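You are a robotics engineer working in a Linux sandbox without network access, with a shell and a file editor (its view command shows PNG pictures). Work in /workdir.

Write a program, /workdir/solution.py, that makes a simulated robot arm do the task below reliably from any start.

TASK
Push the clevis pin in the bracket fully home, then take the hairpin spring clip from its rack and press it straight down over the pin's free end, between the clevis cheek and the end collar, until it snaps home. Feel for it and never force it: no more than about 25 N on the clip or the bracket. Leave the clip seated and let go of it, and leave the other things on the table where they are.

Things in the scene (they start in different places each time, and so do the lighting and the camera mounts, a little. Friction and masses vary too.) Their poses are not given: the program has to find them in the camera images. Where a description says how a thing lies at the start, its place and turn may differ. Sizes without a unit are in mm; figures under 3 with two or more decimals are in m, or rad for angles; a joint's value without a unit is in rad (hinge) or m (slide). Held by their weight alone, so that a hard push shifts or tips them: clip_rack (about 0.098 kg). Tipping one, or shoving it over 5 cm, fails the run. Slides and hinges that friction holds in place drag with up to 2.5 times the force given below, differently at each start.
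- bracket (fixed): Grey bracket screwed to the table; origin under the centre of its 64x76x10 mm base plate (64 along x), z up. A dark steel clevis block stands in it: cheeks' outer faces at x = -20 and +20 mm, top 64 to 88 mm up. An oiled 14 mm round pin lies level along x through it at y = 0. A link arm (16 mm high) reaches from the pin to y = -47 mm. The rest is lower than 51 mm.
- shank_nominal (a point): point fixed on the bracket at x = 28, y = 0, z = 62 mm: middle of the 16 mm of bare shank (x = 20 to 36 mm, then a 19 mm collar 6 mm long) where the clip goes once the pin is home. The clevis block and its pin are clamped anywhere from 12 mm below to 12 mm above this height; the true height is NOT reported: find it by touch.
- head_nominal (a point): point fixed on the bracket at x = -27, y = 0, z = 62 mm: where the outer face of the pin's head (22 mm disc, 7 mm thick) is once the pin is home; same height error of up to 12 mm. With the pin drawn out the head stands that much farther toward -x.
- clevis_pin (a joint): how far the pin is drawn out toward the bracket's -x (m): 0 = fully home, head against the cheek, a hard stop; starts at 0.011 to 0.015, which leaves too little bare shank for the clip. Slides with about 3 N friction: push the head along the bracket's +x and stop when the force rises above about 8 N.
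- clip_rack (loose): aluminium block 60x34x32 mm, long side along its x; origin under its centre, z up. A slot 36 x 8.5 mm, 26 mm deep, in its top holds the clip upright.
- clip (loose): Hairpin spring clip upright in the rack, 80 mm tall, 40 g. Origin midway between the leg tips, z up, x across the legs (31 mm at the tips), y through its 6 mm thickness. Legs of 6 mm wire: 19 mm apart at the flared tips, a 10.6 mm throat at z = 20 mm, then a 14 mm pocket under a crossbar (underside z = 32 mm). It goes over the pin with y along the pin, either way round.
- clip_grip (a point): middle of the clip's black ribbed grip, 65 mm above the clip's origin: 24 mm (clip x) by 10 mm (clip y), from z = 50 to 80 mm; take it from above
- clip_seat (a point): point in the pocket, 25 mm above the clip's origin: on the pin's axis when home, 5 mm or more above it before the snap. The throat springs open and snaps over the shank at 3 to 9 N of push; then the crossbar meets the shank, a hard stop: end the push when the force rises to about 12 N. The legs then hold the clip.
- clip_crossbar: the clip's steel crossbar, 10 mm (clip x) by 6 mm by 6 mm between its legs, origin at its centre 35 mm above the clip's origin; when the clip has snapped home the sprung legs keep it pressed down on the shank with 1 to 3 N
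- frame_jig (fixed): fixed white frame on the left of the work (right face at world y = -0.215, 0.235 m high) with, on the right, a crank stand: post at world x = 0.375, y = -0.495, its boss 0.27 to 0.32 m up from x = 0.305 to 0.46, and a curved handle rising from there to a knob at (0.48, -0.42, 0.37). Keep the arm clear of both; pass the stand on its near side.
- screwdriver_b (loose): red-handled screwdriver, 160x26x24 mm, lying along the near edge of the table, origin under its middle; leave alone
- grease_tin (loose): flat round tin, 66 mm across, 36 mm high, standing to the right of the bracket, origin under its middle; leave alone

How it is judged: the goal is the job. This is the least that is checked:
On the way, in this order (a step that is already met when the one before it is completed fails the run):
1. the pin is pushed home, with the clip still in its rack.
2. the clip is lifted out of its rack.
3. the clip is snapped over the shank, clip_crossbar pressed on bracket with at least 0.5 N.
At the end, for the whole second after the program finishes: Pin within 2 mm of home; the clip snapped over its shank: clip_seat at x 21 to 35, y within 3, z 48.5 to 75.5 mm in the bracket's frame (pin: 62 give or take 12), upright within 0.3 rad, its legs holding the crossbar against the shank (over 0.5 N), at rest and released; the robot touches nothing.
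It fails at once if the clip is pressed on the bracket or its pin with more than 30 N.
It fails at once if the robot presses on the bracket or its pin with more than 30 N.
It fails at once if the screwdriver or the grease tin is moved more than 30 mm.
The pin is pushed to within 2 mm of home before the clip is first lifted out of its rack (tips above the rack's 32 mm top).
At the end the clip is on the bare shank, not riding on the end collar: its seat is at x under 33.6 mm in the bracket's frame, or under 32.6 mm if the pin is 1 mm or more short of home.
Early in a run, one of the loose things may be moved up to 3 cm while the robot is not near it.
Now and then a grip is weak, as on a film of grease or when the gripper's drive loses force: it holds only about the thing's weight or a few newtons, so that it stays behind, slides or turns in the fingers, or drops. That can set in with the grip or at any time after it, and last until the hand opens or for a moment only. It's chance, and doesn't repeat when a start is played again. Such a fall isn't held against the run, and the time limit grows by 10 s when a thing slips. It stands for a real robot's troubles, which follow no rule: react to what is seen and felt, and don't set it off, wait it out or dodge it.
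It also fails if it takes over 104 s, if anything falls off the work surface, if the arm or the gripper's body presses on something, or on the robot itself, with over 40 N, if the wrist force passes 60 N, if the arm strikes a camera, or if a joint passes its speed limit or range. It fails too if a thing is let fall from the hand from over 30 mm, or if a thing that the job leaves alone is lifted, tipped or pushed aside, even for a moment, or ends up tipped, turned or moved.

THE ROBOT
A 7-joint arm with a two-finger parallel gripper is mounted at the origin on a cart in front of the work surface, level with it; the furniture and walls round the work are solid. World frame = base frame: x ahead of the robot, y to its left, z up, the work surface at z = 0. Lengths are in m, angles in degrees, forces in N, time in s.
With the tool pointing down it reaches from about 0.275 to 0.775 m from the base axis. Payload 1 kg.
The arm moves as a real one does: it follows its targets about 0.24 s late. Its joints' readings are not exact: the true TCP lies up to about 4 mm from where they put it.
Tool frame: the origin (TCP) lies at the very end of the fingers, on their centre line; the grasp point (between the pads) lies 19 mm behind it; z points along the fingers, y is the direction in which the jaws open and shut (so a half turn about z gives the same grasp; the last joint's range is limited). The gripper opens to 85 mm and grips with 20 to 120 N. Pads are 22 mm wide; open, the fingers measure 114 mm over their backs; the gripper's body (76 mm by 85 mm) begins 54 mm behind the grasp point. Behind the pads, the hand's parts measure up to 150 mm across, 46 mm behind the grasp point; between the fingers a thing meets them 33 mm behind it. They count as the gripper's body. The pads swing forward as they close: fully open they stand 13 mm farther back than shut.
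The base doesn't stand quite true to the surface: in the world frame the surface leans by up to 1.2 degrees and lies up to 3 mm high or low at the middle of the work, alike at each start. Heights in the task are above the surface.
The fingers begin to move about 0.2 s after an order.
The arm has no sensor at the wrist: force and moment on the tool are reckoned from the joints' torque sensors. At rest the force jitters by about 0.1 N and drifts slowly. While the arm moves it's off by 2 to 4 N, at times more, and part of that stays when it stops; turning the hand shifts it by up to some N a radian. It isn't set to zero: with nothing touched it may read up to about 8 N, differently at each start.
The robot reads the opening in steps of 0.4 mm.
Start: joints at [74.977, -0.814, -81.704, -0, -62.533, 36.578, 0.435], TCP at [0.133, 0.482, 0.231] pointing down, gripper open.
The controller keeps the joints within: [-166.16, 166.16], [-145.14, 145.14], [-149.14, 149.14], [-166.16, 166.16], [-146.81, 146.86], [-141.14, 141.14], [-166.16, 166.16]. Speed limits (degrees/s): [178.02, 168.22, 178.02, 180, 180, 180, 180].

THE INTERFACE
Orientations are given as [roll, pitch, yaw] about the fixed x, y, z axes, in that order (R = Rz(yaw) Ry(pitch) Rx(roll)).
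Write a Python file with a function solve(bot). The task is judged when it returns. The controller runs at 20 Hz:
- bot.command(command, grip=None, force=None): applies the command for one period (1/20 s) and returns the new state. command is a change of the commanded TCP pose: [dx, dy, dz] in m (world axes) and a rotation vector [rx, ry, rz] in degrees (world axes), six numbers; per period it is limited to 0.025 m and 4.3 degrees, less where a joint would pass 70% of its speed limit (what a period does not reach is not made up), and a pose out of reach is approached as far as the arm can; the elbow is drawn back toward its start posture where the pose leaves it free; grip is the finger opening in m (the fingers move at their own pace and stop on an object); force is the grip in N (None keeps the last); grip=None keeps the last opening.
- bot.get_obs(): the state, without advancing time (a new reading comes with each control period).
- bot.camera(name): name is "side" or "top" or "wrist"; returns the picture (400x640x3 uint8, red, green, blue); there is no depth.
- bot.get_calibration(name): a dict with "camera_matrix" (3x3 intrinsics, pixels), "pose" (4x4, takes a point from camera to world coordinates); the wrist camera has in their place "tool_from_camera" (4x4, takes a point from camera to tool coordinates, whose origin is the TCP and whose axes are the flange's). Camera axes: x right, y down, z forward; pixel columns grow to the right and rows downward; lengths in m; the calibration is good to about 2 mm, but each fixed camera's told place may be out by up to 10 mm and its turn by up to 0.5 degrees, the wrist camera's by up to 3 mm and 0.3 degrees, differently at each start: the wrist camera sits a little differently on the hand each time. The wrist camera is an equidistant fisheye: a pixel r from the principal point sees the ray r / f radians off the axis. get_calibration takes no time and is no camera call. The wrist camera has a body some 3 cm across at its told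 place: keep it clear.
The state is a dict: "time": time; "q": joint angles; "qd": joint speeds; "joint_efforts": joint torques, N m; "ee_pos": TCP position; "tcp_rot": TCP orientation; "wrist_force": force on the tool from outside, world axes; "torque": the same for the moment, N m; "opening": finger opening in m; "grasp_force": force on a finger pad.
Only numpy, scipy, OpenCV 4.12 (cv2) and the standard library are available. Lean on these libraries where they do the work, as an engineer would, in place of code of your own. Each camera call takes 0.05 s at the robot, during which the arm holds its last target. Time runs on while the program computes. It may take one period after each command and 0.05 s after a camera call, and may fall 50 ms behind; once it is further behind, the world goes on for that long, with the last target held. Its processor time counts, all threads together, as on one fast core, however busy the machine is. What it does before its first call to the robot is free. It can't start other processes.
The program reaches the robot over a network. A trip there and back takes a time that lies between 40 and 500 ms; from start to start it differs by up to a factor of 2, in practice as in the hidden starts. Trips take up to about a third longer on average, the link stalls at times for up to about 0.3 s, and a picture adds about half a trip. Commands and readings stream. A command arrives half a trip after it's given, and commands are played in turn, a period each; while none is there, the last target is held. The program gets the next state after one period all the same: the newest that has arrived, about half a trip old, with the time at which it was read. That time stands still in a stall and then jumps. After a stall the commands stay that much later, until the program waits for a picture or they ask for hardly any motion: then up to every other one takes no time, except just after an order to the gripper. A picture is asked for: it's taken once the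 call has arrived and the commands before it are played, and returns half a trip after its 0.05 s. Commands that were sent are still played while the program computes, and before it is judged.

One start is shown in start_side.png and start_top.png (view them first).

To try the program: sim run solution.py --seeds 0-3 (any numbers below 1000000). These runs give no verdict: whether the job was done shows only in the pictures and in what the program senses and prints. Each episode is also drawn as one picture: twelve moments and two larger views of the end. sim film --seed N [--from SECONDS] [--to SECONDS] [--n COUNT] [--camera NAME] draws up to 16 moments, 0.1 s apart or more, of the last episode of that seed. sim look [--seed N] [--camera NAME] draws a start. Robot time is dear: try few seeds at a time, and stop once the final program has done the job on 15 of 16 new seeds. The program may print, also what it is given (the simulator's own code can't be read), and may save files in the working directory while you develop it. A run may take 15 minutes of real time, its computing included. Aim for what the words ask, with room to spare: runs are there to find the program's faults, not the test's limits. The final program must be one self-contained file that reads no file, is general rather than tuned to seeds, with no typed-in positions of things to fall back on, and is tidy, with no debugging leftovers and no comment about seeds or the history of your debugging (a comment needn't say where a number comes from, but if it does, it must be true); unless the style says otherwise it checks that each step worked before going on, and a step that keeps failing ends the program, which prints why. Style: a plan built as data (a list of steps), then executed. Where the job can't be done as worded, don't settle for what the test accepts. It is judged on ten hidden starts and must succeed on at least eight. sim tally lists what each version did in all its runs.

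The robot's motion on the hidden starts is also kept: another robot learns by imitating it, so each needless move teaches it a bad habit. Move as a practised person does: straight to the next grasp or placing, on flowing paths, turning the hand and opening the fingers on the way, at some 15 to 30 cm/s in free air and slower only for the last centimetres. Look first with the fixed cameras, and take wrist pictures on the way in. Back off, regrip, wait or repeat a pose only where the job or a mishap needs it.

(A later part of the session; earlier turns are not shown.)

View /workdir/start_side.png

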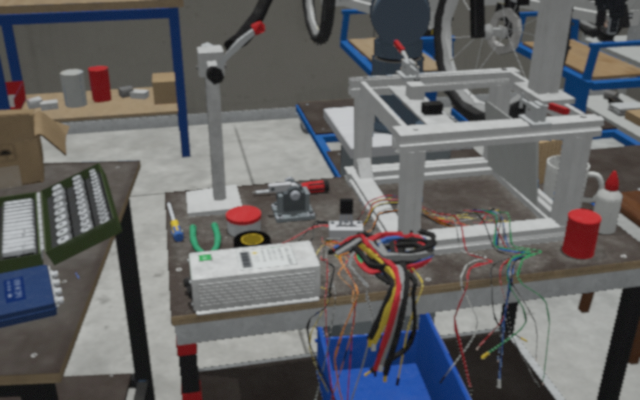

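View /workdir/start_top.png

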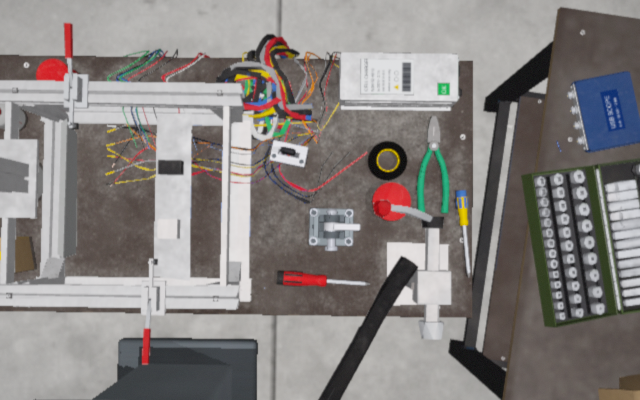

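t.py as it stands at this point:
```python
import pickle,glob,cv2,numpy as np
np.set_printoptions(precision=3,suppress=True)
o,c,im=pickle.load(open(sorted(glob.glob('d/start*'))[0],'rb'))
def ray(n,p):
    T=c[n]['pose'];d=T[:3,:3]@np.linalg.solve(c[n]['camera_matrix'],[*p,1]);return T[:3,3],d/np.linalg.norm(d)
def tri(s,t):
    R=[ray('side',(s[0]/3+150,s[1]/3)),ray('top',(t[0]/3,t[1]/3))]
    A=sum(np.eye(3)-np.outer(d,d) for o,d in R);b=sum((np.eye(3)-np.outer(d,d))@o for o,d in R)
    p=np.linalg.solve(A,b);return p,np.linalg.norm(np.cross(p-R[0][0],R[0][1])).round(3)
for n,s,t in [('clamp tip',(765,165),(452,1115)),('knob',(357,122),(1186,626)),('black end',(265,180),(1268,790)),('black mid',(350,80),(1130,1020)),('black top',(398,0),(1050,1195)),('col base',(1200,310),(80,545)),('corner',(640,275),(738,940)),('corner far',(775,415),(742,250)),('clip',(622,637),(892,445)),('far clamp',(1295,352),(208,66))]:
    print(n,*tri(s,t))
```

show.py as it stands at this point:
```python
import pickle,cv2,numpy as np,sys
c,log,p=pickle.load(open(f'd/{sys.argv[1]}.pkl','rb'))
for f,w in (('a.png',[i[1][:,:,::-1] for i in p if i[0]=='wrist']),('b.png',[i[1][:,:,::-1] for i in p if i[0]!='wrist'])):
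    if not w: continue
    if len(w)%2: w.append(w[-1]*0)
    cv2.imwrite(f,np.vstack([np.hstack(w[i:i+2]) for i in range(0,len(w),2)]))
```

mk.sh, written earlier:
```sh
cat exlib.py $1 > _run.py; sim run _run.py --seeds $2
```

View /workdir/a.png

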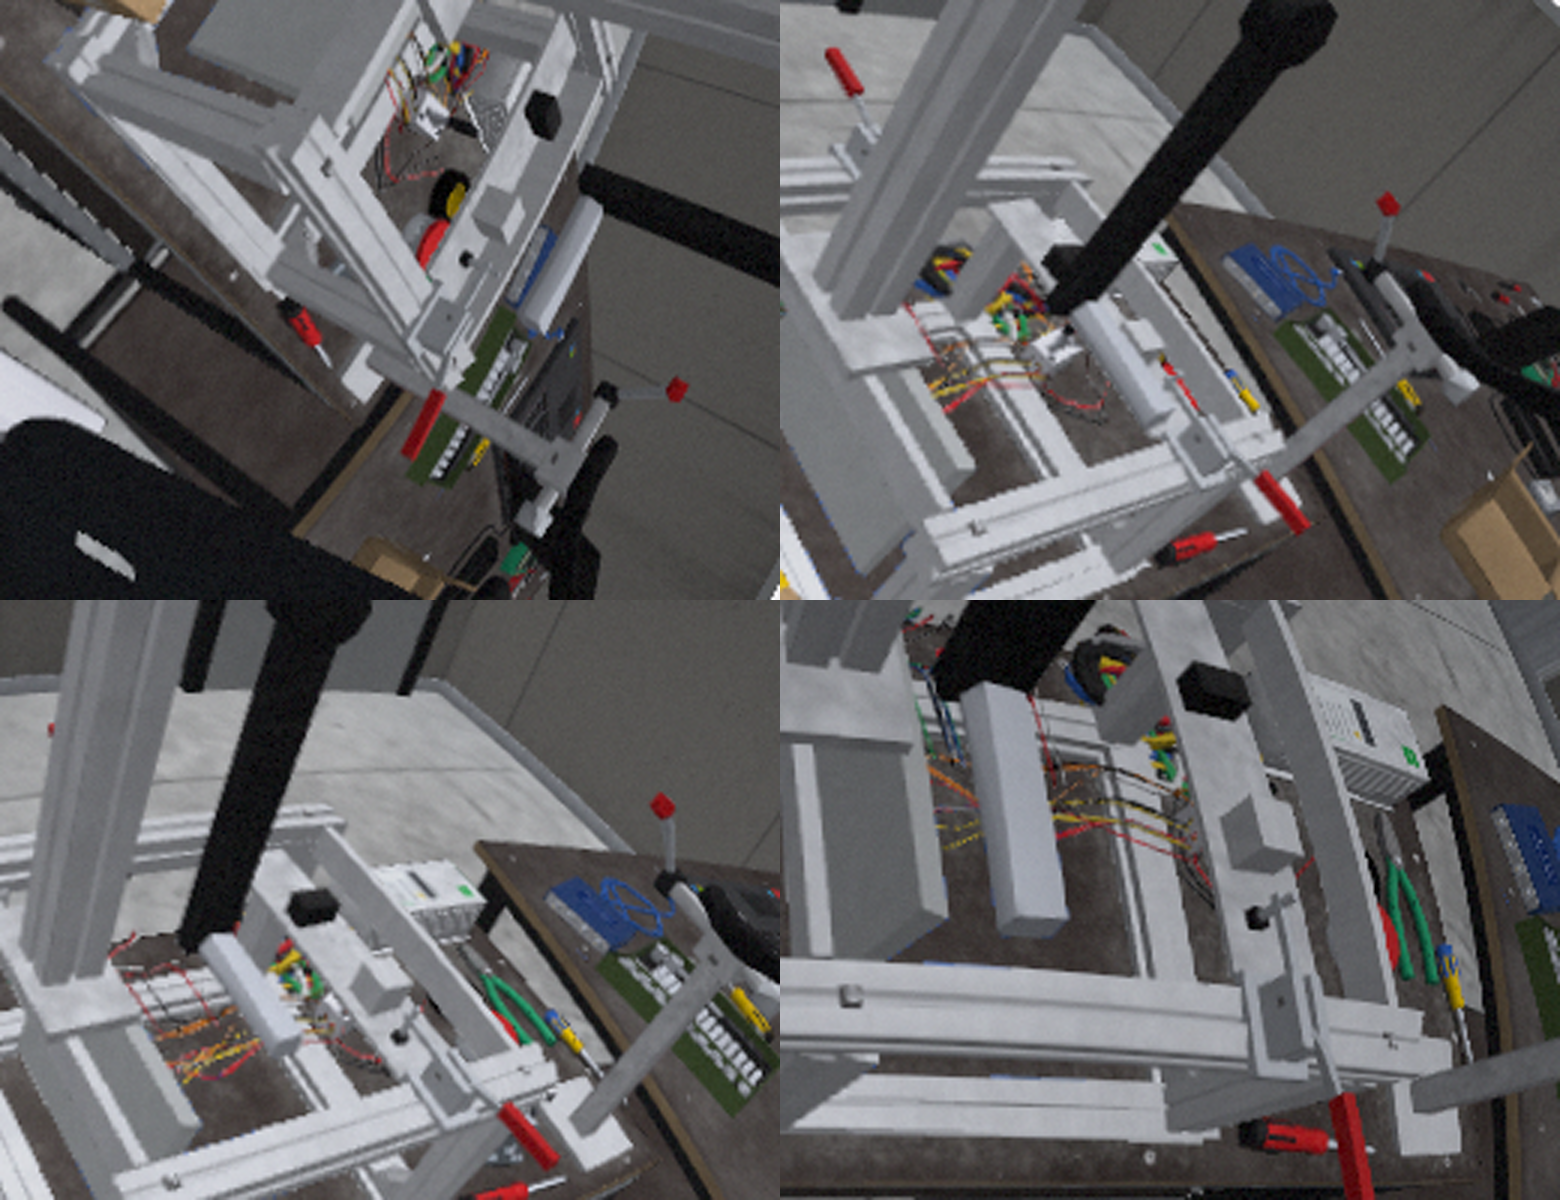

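```bash
cd /workdir; cat > geo.py <<'E'
import pickle,cv2,numpy as np
from scipy.spatial.transform import Rotation as Rot
np.set_printoptions(precision=4,suppress=True,linewidth=200)
def campose(c,o):
    T=np.eye(4);T[:3,:3]=Rot.from_euler('xyz',o['tcp_rot'],degrees=True).as_matrix();T[:3,3]=o['ee_pos']
    return T@c['wrist']['tool_from_camera']
def wray(c,o,p):
    K=c['wrist']['camera_matrix'];v=(np.array(p)-K[:2,2])/K[0,0];r=np.linalg.norm(v)
    T=campose(c,o);return T[:3,3],T[:3,:3]@np.r_[v/r*np.sin(r),np.cos(r)]
def tri(R):
    A=sum(np.eye(3)-np.outer(d,d) for o,d in R);b=sum((np.eye(3)-np.outer(d,d))@o for o,d in R)
    p=np.linalg.solve(A,b);return p,np.array([np.linalg.norm(np.cross(p-o,d)) for o,d in R])
E
cat > t.py <<'E'
from geo import *
c,log,p=pickle.load(open('d/ex2.pkl','rb'))
off=[(380,150),(300,0),(300,0),(380,0)]
def f(n,*pts):
    R=[]
    for u,v in pts:
        i=(u>780)+2*(v>600);R.append(wray(c,p[i][2],(u%780/3+off[i][0],v%600/3+off[i][1])))
    print(n,*tri(R))
f('handle end',(535,330),(1155,420),(283,1045),(1033,925))
f('handle root',(592,205),(1093,305),(218,938),(997,690))
f('lever low',(585,175),(1062,298),(192,940))
f('lever top',(1288,20),(322,610))
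f('knob',(678,390),(1388,204),(662,806))
f('clamp',(412,455),(1302,528),(548,1163))
f('frame corner',(305,120),(927,520),(115,1182))
E
python3 t.py
```

```text
handle end [0.3095 0.11   0.3885] [0.0032 0.0044 0.0015 0.003 ]
handle root [0.3745 0.1041 0.3872] [0.0006 0.0011 0.0009 0.0009]
lever low [0.3845 0.1108 0.3793] [0.0004 0.0012 0.0014]
lever top [0.3823 0.0992 0.5457] [0.003 0.003]
knob [ 0.4647 -0.4002  0.3741] [0.002  0.0019 0.002 ]
clamp [ 0.2547 -0.0851  0.2901] [0.0021 0.0017 0.002 ]
frame corner [0.3544 0.1358 0.2325] [0.0024 0.0027 0.0009]
```

```bash
cd /workdir; cat > kin.py <<'E'
from geo import *
from scipy.optimize import least_squares
c,log,p=pickle.load(open('d/ex2.pkl','rb'))
O=[o for _,o in log[::3]]
Q=np.radians([o['q'] for o in O]);P=np.array([o['ee_pos'] for o in O]);RR=Rot.from_euler('xyz',[o['tcp_rot'] for o in O],degrees=True)
import itertools
A={'z':[0,0,1.],'y':[0,1.,0],'x':[1.,0,0]}
best=[]
for ax in itertools.product('yxz',repeat=6):
  if ax[0]!='y' or ax[1]!='y':continue
  for sg in itertools.product([1,-1],repeat=6):
    W=np.array([A['z']]+[np.array(A[a])*s for a,s in zip(ax,sg)])
    R=Rot.identity(len(Q[::10]))
    for j in range(7):R=R*Rot.from_rotvec(Q[::10,j,None]*W[j])
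    D=R.inv()*RR[::10]; best.append(((D*D[0].inv()).magnitude().max(),ax,sg,D[0].as_euler('xyz',degrees=True)))
best.sort(key=lambda b:b[0])
for b in best[:4]:print(b)
_,ax,sg,e=best[0];W=np.array([A['z']]+[np.array(A[a])*s for a,s in zip(ax,sg)])
R=Rot.identity(len(Q));M=[]
for j in range(7):R=R*Rot.from_rotvec(Q[:,j,None]*W[j]);M.append(R.as_matrix())
M=np.concatenate(M,2).reshape(-1,21)
l=np.linalg.solve(M.T@M+1e-7*np.eye(21),M.T@P.ravel());print(l.reshape(7,3),np.abs(M@l-P.ravel()).max())
E
python3 kin.py
```

```text
(np.float64(6.067352152379163e-16), ('y', 'y', 'z', 'y', 'y', 'z'), (1, -1, 1, -1, 1, 1), array([  0.,  -0., 180.]))
(np.float64(0.48665948725352687), ('y', 'y', 'x', 'y', 'y', 'x'), (1, 1, 1, -1, -1, -1), array([-179.8706,   56.6465,   -0.1357]))
(np.float64(0.5422686999612218), ('y', 'y', 'y', 'y', 'z', 'z'), (1, -1, -1, 1, -1, -1), array([-179.8522,  -18.3445,   36.5532]))
(np.float64(0.5491244827439372), ('y', 'y', 'z', 'y', 'x', 'y'), (1, -1, 1, 1, -1, 1), array([-141.8039,  -14.8018,  -11.557 ]))
[[-0.      0.0026  0.289 ]
 [-0.      0.0026  0.292 ]
 [ 0.      0.0026  0.2156]
 [ 0.     -0.0039  0.2156]
 [-0.     -0.0039  0.1314]
 [-0.     -0.0039  0.1562]
 [-0.      0.      0.1562]] 3.18693749168375e-08
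```

```bash
cd /workdir; cat > e.py <<'E'
def solve(bot):
    x=X(bot,'ex1')
    x.pics.append(('top',bot.camera('top'),bot.get_obs()))
    x.go([[.185,.29,.34,35],[.23,.09,.385,-15],[.28,-.10,.365,-60],[.36,-.255,.30,-85],[.385,-.295,.23,-90]],grip=0.0,v=.25)
    x.pic(('wrist','side','top'))
    x.go([[.38,-.31,.17,-100]]); x.pic(('wrist','side'))
    x.go([[.335,-.325,.12,-106]]); x.pic(('wrist','side'))
    x.go([[.415,-.345,.135,-106]],grip=.04); x.pic(('wrist','side'))
    x.go([[.46,-.31,.135,-90]],grip=.04); x.pic()
    x.go([[.52,-.30,.135,-90]],grip=.04); x.pic()
    x.go([[.585,-.295,.12,-78]],grip=.04); x.pic(('wrist','side'))
E
sh mk.sh e.py 0; python3 show.py ex1
```

View /workdir/a.png

View /workdir/b.png

```text
seed 0: ran (23.91 s)
  peaks (forces smoothed over 0.04 s; joint_speed as a share of its limit): {'wrist_N': 0.53, 'joint_speed': 0.27}
  printed:
    8.18 [  0.385  -0.295   0.23  -90.      0.      0.   ] [ 0.3852 -0.2947  0.2306] [-179.9837   -0.0072  -89.9975] [-37.   -3.3 -84.    0.  -63.9  35.4  53. ] [ 0.7 -3.4 -4.5]
    10.68 [   0.38   -0.31    0.17 -100.      0.      0.  ] [ 0.3801 -0.3097  0.1706] [-179.9935    0.0009  -99.9994] [-38.7  -1.5 -89.4   0.  -61.5  30.5  61.3] [ 0.6 -7.  -3.7]
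    13.25 [   0.335   -0.325    0.12  -106.       0.       0.   ] [ 0.3352 -0.3247  0.1206] [-179.9888   -0.0022 -105.998 ] [-43.6  -3.8 -97.6   0.  -61.1  25.1  62.4] [ 1.9 -4.6 -5. ]
    15.94 [   0.415   -0.345    0.135 -106.       0.       0.   ] [ 0.4151 -0.3447  0.1356] [-179.9971    0.0021 -106.0002] [-39.3   8.  -84.4   0.  -56.4  31.3  66.7] [-1.1 -5.9 -6.2]
    17.97 [  0.46   -0.31    0.135 -90.      0.      0.   ] [ 0.4601 -0.3097  0.1356] [-179.9961    0.0019  -90.0102] [-33.6  10.5 -81.8   0.  -55.3  32.4  56.5] [-0.6 -8.  -6.9]
    19.85 [  0.52   -0.3     0.135 -90.      0.      0.   ] [ 0.52   -0.2997  0.1357] [-179.9976    0.0022  -90.0074] [-29.6  18.2 -73.4   0.  -52.2  36.2  60.4] [ 0.7 -4.6 -5.6]
    22.47 [  0.585  -0.295   0.12  -78.      0.      0.   ] [ 0.585  -0.2949  0.1206] [179.9812  -0.0211 -77.9971] [-26.4  28.3 -63.4  -0.  -47.7  40.6  51.6] [ 1.  -3.4 -4.5]
seed 0 drawn, picture: /workdir/pics/film_4_0.png
1 run
```

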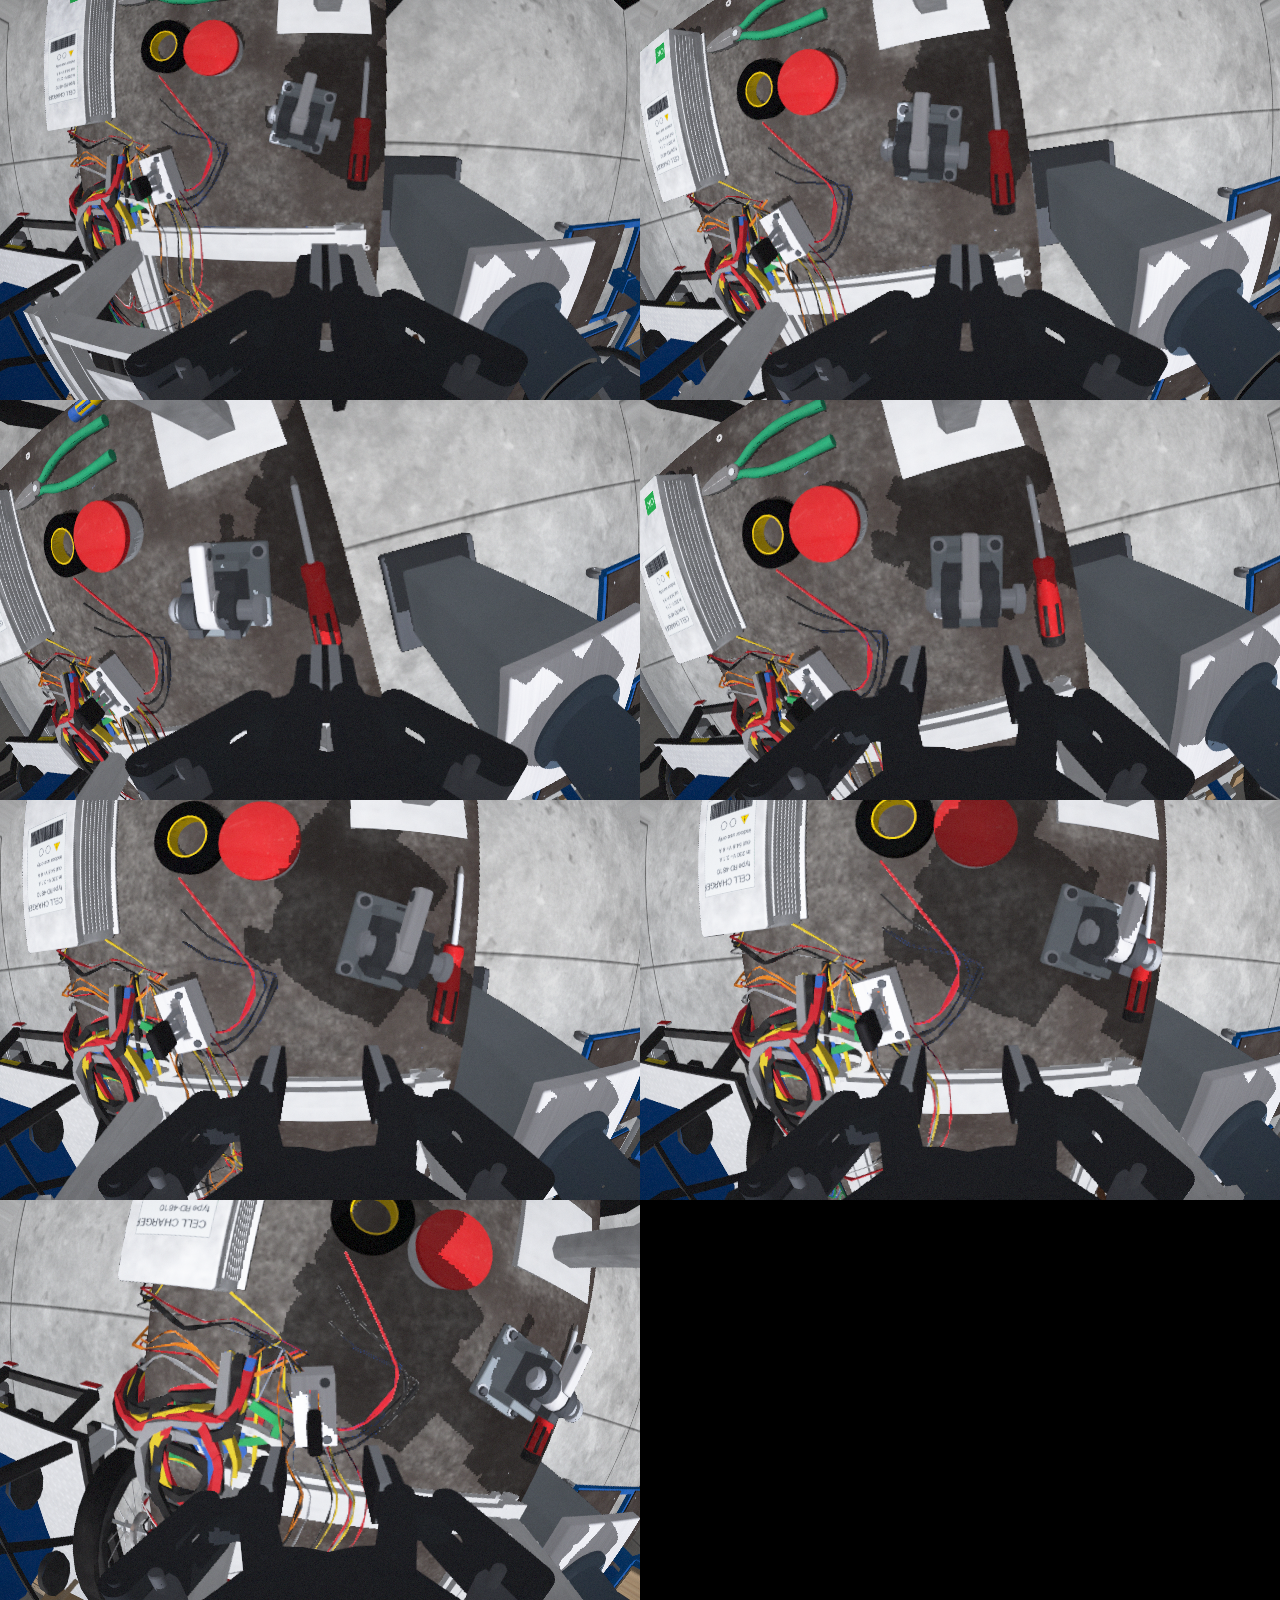

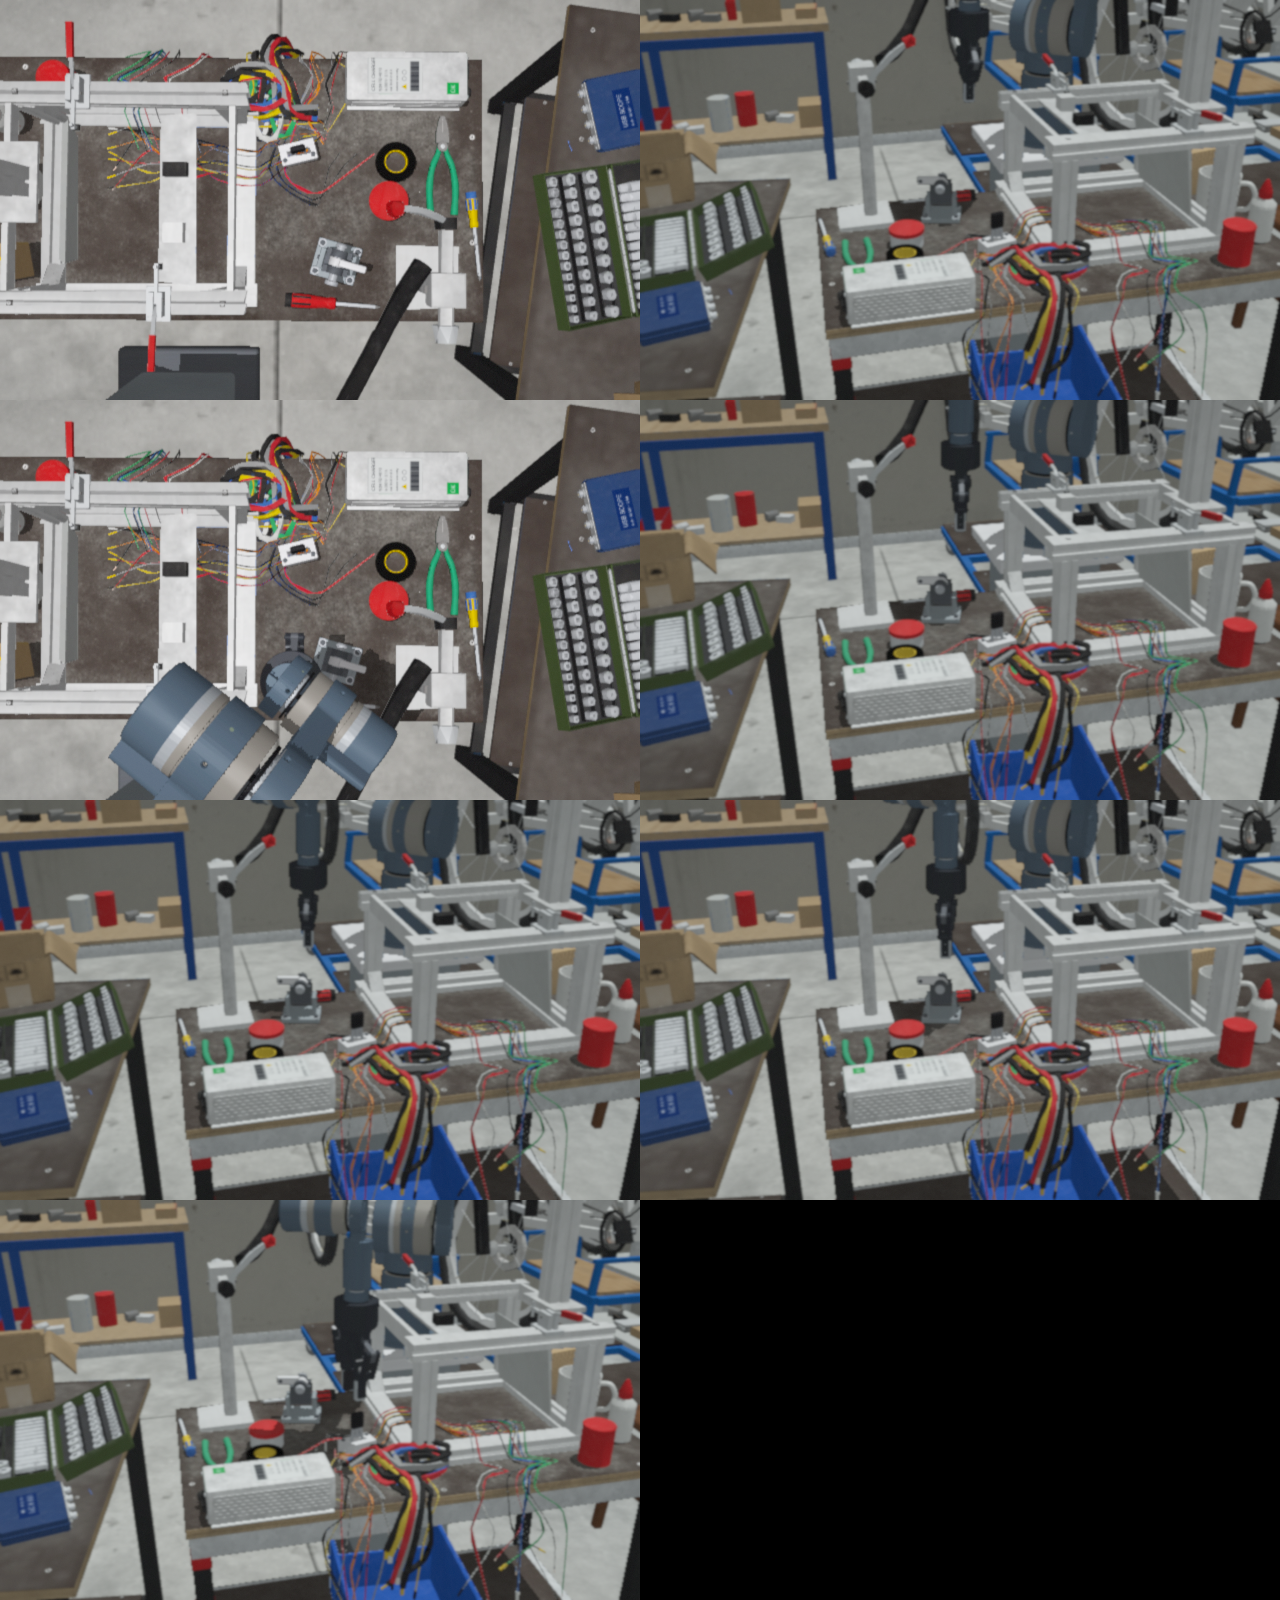

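```bash
cd /workdir; cat > e.py <<'E'
def solve(bot):
    x=X(bot,'ex3')
    x.go([[.185,.29,.34,35],[.23,.09,.385,-15],[.28,-.10,.365,-60],[.37,-.255,.30,-85],[.45,-.29,.26,-90]],grip=0.0,v=.3)
    x.pic(('top',))
    x.go([[.62,-.29,.20,-90]]); x.pic(('top',))
    x.go([[.62,-.29,.105,-90]]); x.pic(('top','side','wrist'))
    x.go([[.62,-.34,.105,-90,-12,0]]); x.pic(('top','side','wrist'))
    x.go([[.52,-.34,.07,-90,-12,0]],v=.1); x.pic(('top','side','wrist'))
E
sh mk.sh e.py 0; python3 show.py ex3
```

View /workdir/b.png

```text
seed 0: ran (20.26 s)
  peaks (forces smoothed over 0.04 s; joint_speed as a share of its limit): {'wrist_N': 0.48, 'joint_speed': 0.31}
  printed:
    6.02 [  0.45  -0.29   0.26 -90.     0.     0.  ] [ 0.45   -0.2897  0.2607] [-179.997     0.0023  -89.9995] [-32.4   5.2 -72.6   0.  -60.5  41.7  57.6] [-0.  -5.7 -4.9]
    8.73 [  0.62  -0.29   0.2  -90.     0.     0.  ] [ 0.62   -0.2897  0.2007] [-179.9953    0.0021  -90.0028] [-24.7  31.9 -50.4   0.  -46.3  51.4  65.3] [ 0.6 -5.2 -3.9]
    11.87 [  0.62   -0.29    0.105 -90.      0.      0.   ] [ 0.6201 -0.2897  0.1056] [-179.9921    0.0007  -89.9991] [-24.7  34.  -58.3   0.  -44.4  43.3  65.3] [ 1.8 -5.2 -3.8]
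    14.83 [  0.62   -0.34    0.105 -90.    -12.      0.   ] [ 0.6201 -0.3397  0.1056] [-179.9957  -12.0011  -89.9978] [-22.1  32.8 -61.2 -11.2 -43.3  38.2  69.1] [-0.4 -5.4 -4.1]
    18.82 [  0.52  -0.34   0.07 -90.   -12.     0.  ] [ 0.5201 -0.3397  0.0706] [179.9977 -12.0005 -89.9983] [-25.6  19.1 -81.6 -11.2 -48.3  26.1  66.9] [ 2.2 -6.8 -4.5]
seed 0 drawn, picture: /workdir/pics/film_5_0.png
1 run
```

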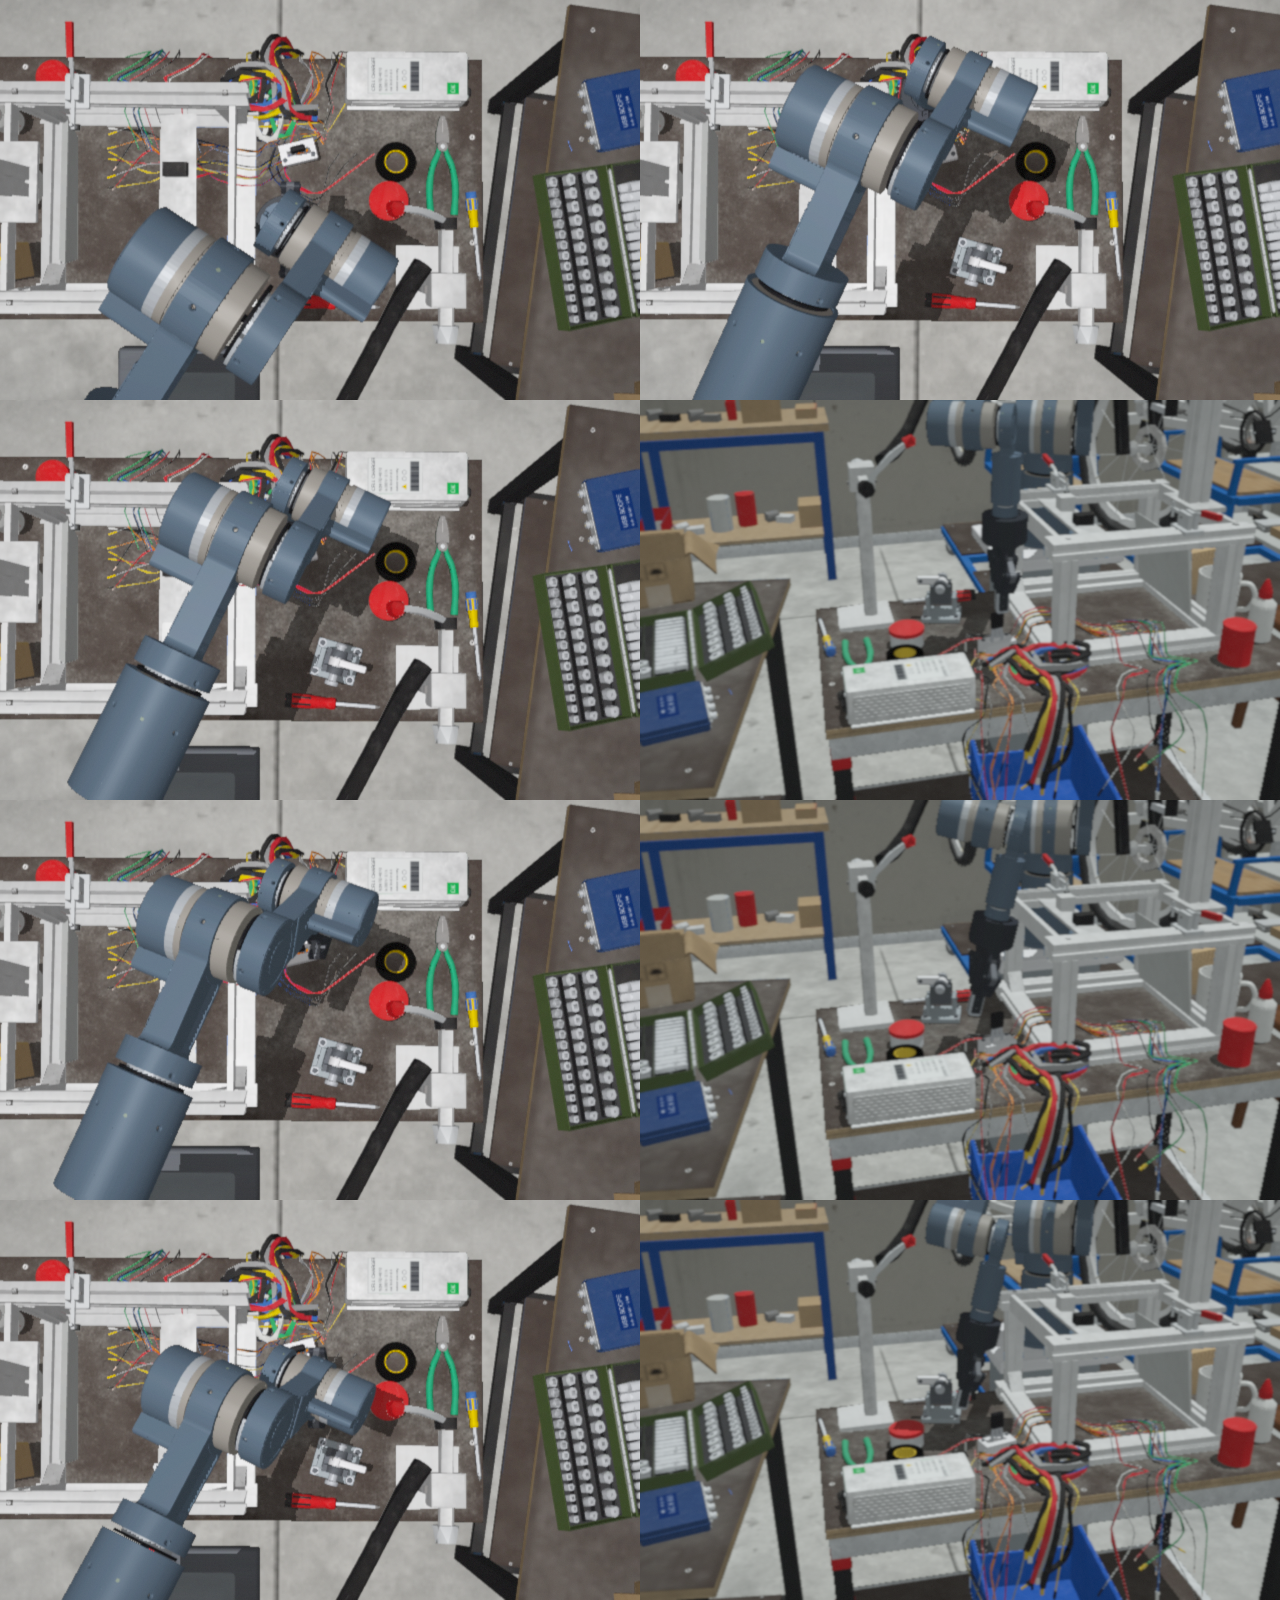

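```bash
cd /workdir; cat > t.py <<'E'
from geo import *
def virt(c,o,im,ctr,half,n=520):
    T=campose(c,o);K=c['wrist']['camera_matrix']
    p=T[:3,:3].T@(ctr-T[:3,3]);d=np.linalg.norm(p);z=p/d;x=np.cross([0,1,0],z);x/=np.linalg.norm(x);y=np.cross(z,x)
    u,v=np.meshgrid(*[np.linspace(-half/d,half/d,n)]*2);r=z+u[...,None]*x+v[...,None]*y
    h=np.hypot(r[...,0],r[...,1]);th=np.arctan2(h,r[...,2])
    m=(r[...,:2]*(th/h)[...,None]*K[0,0]+K[:2,2]).astype(np.float32)
    return np.clip(cv2.remap(im[:,:,::-1],m,None,cv2.INTER_CUBIC)*1.6,0,255).astype(np.uint8)
W=[]
for f in('ex1','ex3'):
    c,log,p=pickle.load(open(f'd/{f}.pkl','rb'));W+=[(c,o,im) for n,im,o in p if n=='wrist']
w=[virt(*W[i],np.array([.395,-.35,.04]),.065) for i in (0,1,2,3,4,5,6,8,9)]
cv2.imwrite('a.png',np.vstack([np.hstack(w[i:i+3]) for i in (0,3,6)]))
w=[virt(*W[i],np.array([.588,-.29,.04]),.06) for i in (0,1,2,4,5,6,7,8,9)]
cv2.imwrite('b.png',np.vstack([np.hstack(w[i:i+3]) for i in (0,3,6)]))
E
python3 t.py
```

View /workdir/a.png

View /workdir/b.png

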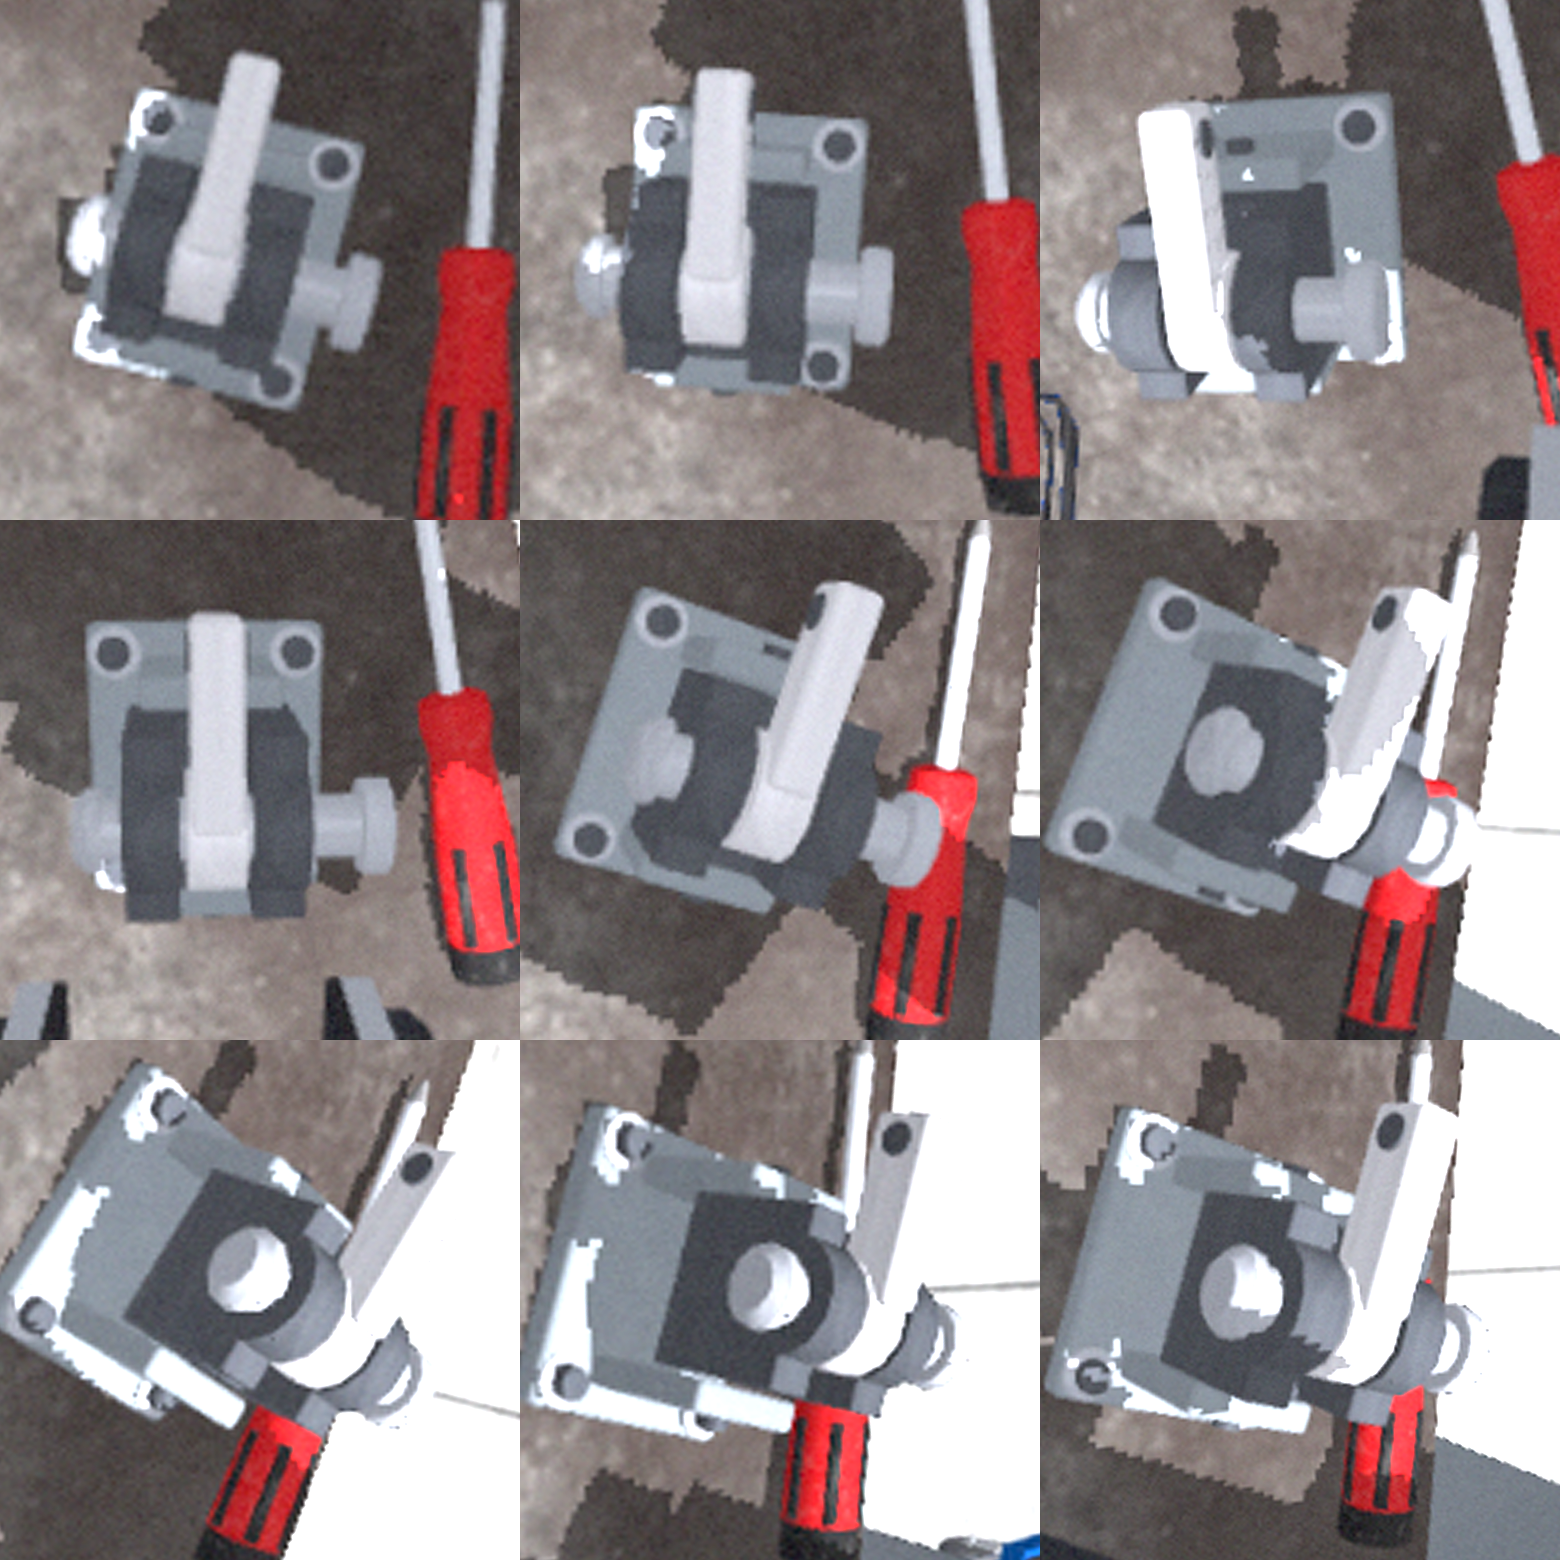

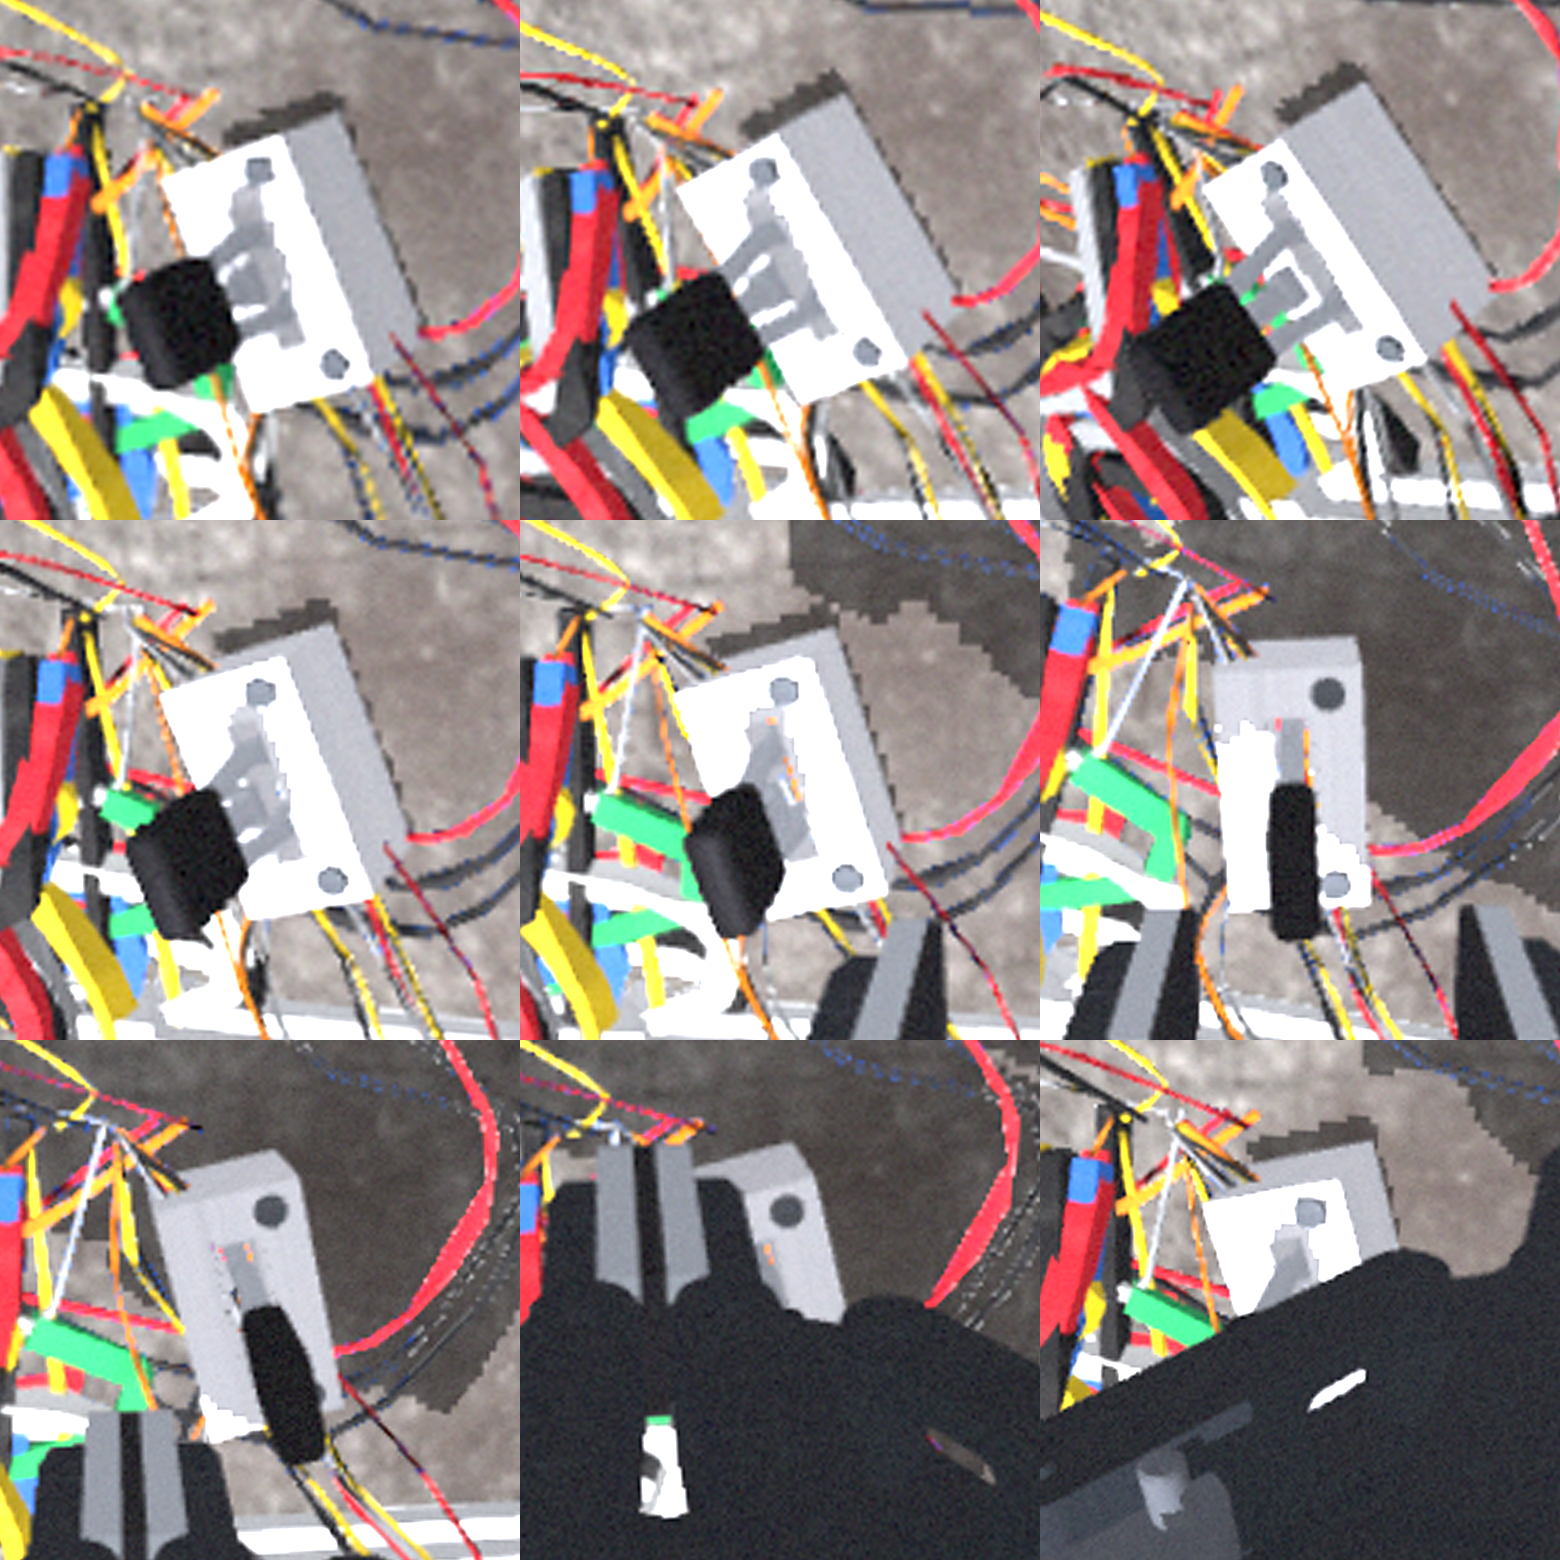

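```bash
cd /workdir; cat > t.py <<'E'
from geo import *
W=[]
for f in('ex1','ex3'):
    c,log,p=pickle.load(open(f'd/{f}.pkl','rb'));W+=[(c,o,im) for n,im,o in p if n=='wrist']
def mk(ids,ctr,half):
  def f(*pts):
    R=[]
    for u,v in pts:
        c,o,_=W[ids[u//520+3*(v//520)]];T=campose(c,o)
        p=T[:3,:3].T@(ctr-T[:3,3]);d=np.linalg.norm(p);z=p/d;x=np.cross([0,1,0],z);x/=np.linalg.norm(x);y=np.cross(z,x)
        r=z+(u%520/519*2-1)*half/d*x+(v%520/519*2-1)*half/d*y
        R.append((T[:3,3],T[:3,:3]@r/np.linalg.norm(r)))
    return tri(R)
  return f
f=mk((0,1,2,3,4,5,6,8,9),np.array([.395,-.35,.04]),.065)
P=dict(A=f((158,118),(113,654),(663,620),(1178,612),(632,1142)),B=f((330,164),(839,147),(1358,127),(298,652)),C=f((590,840),(1090,834),(570,1382),(1094,1377)),D=f((277,382),(822,368)),
c1=f((86,623),(640,588),(1155,577)),c2=f((364,146),(867,121),(1391,93),(322,622)),c3=f((555,850),(1043,845),(1047,1395)),
cheekb1=f((1215,664),(216,1169),(699,1193),(1212,1193)),cheekb2=f((1155,822),(123,1313),(656,1360),(1162,1351)),
sh=f((128,921),(218,1368),(773,1382)),shin=f((180,919),(249,1387),(806,1391)),sh2=f((303,1229),(809,1238),(1292,1241),(1120,226)),
l1=f((190,615),(697,70),(232,52),(1139,110)),l2=f((243,615),(750,70),(280,60),(1190,105)),hole=f((815,608),(1385,610),(417,1167),(897,1138),(1390,1129)),
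tip=f((235,1280),(755,1293),(1222,1297),(1213,752)),wall=f((145,1372),(697,1402),(1243,895)),wall2=f((235,1427),(790,1431),(1290,912)),wallb=f((1190,655),(170,1155),(657,1178),(1176,1182),(683,662)))
o=(P['B'][0]+P['C'][0])/2;ex=P['A'][0]-P['B'][0];ey=P['C'][0]-P['A'][0];print(o,ex,ey)
yaw=(np.arctan2(ex[1],ex[0])+np.arctan2(-ey[0],ey[1]))/2;print(np.degrees(yaw));R=Rot.from_euler('z',yaw).as_matrix();o[2]=0
for k,(p,e) in P.items():print(k,((p-o)@R*1e3).round(1),(e*1e3).round(1))
f=mk((0,1,2,4,5,6,7,8,9),np.array([.588,-.29,.04]),.06)
P=dict(A=f((259,170),(763,173),(1274,175),(260,691),(783,690),(1327,693),(271,1211),(788,1210)),B=f((335,364),(866,353),(1390,348),(333,880),(846,879),(1336,885)),
c1=f((283,135),(778,133),(1283,139),(286,657),(810,656),(1362,662)),c2=f((370,378),(912,358),(1428,360),(370,897),(888,893),(1370,905)),c3=f((162,180),(677,185),(1203,185),(162,690),(1215,670)),b1=f((337,112),(846,93),(1364,80),(333,624),(835,628),(1357,636)),
g=f((140,342),(655,378),(1148,392),(150,893),(710,890),(1293,890)))
ex=P['c2'][0]-P['c1'][0];o=(P['c2'][0]+P['c3'][0])/2;yaw=np.arctan2(ex[1],ex[0]);print(o,np.degrees(yaw));R=Rot.from_euler('z',yaw).as_matrix();o[2]=0
for k,(p,e) in P.items():print(k,((p-o)@R*1e3).round(1),(e*1e3).round(1))
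E
python3 t.py; for s in $(seq 20 79); do sim look --seed $s --camera top; done | tail -1
```

```text
[ 0.4074 -0.3506  0.0136] [ 0.047  -0.013   0.0003] [0.0156 0.0589 0.0012]
-15.134028587494605
A [ 24.5 -30.6  13.2] [0.5 0.8 0.4 0.5 0.4]
B [-24.2 -30.3  12.9] [0.4 0.4 0.2 0.2]
C [24.2 30.3 14.4] [0.3 0.4 0.2 0.3]
D [-24.6  29.1  22. ] [0.2 0.2]
c1 [ 32.2 -37.3   8.5] [0.5 0.4 0.2]
c2 [-31.8 -37.4   3.6] [0.1 0.2 0.2 0.2]
c3 [31.4 38.   5.4] [0.3 0.7 0.6]
cheekb1 [ 18.1 -21.2  35.3] [0.6 0.7 0.6 0.8]
cheekb2 [17.4 19.2 34.1] [0.9 0.3 0.8 1.4]
sh [19.4 18.9 75. ] [0.4 0.6 0.8]
shin [ 8.1 18.7 74.5] [0.6 0.5 0.7]
sh2 [ 17.8 -16.4  72.4] [0.5 2.4 2.4 5.2]
l1 [  4.8 -48.2  83.8] [0.5 0.4 0.5 0.5]
l2 [ -5.8 -48.7  83.4] [0.3 0.5 0.1 0.2]
hole [  5.  -41.8  78.9] [0.1 0.2 0.2 0.5 0.2]
tip [25.8  0.6 69.7] [1.6 0.3 1.2 1.1]
wall [-26.   29.7   5. ] [3.4 1.7 4. ]
wall2 [-17.7  28.1  50.3] [0.6 0.5 0.3]
wallb [ 16.9 -22.4  15.3] [0.9 1.  1.5 0.4 0.8]
[ 0.5882 -0.2857  0.0376] 104.42255994606997
A [-23.7   8.4  37.6] [0.3 0.3 0.2 0.2 0.1 0.2 0.2 0.2]
B [24.3  8.6 38.3] [0.4 0.3 0.2 0.3 0.4 0.2]
c1 [-29.5  16.7  36. ] [0.7 0.3 0.4 0.6 0.3 0.8]
c2 [30.2 16.7 37.5] [0.8 1.5 0.1 0.6 0.  0.3]
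c3 [-30.2 -16.7  37.7] [1.  0.3 0.2 0.5 0.3]
b1 [-29.1  16.3   6.1] [0.5 0.3 0.6 0.4 0.4 0.6]
g [-1.3  0.2 92.1] [0.4 1.1 1.1 0.3 0.6 0.7]
picture: /workdir/pics/look_82.png
```

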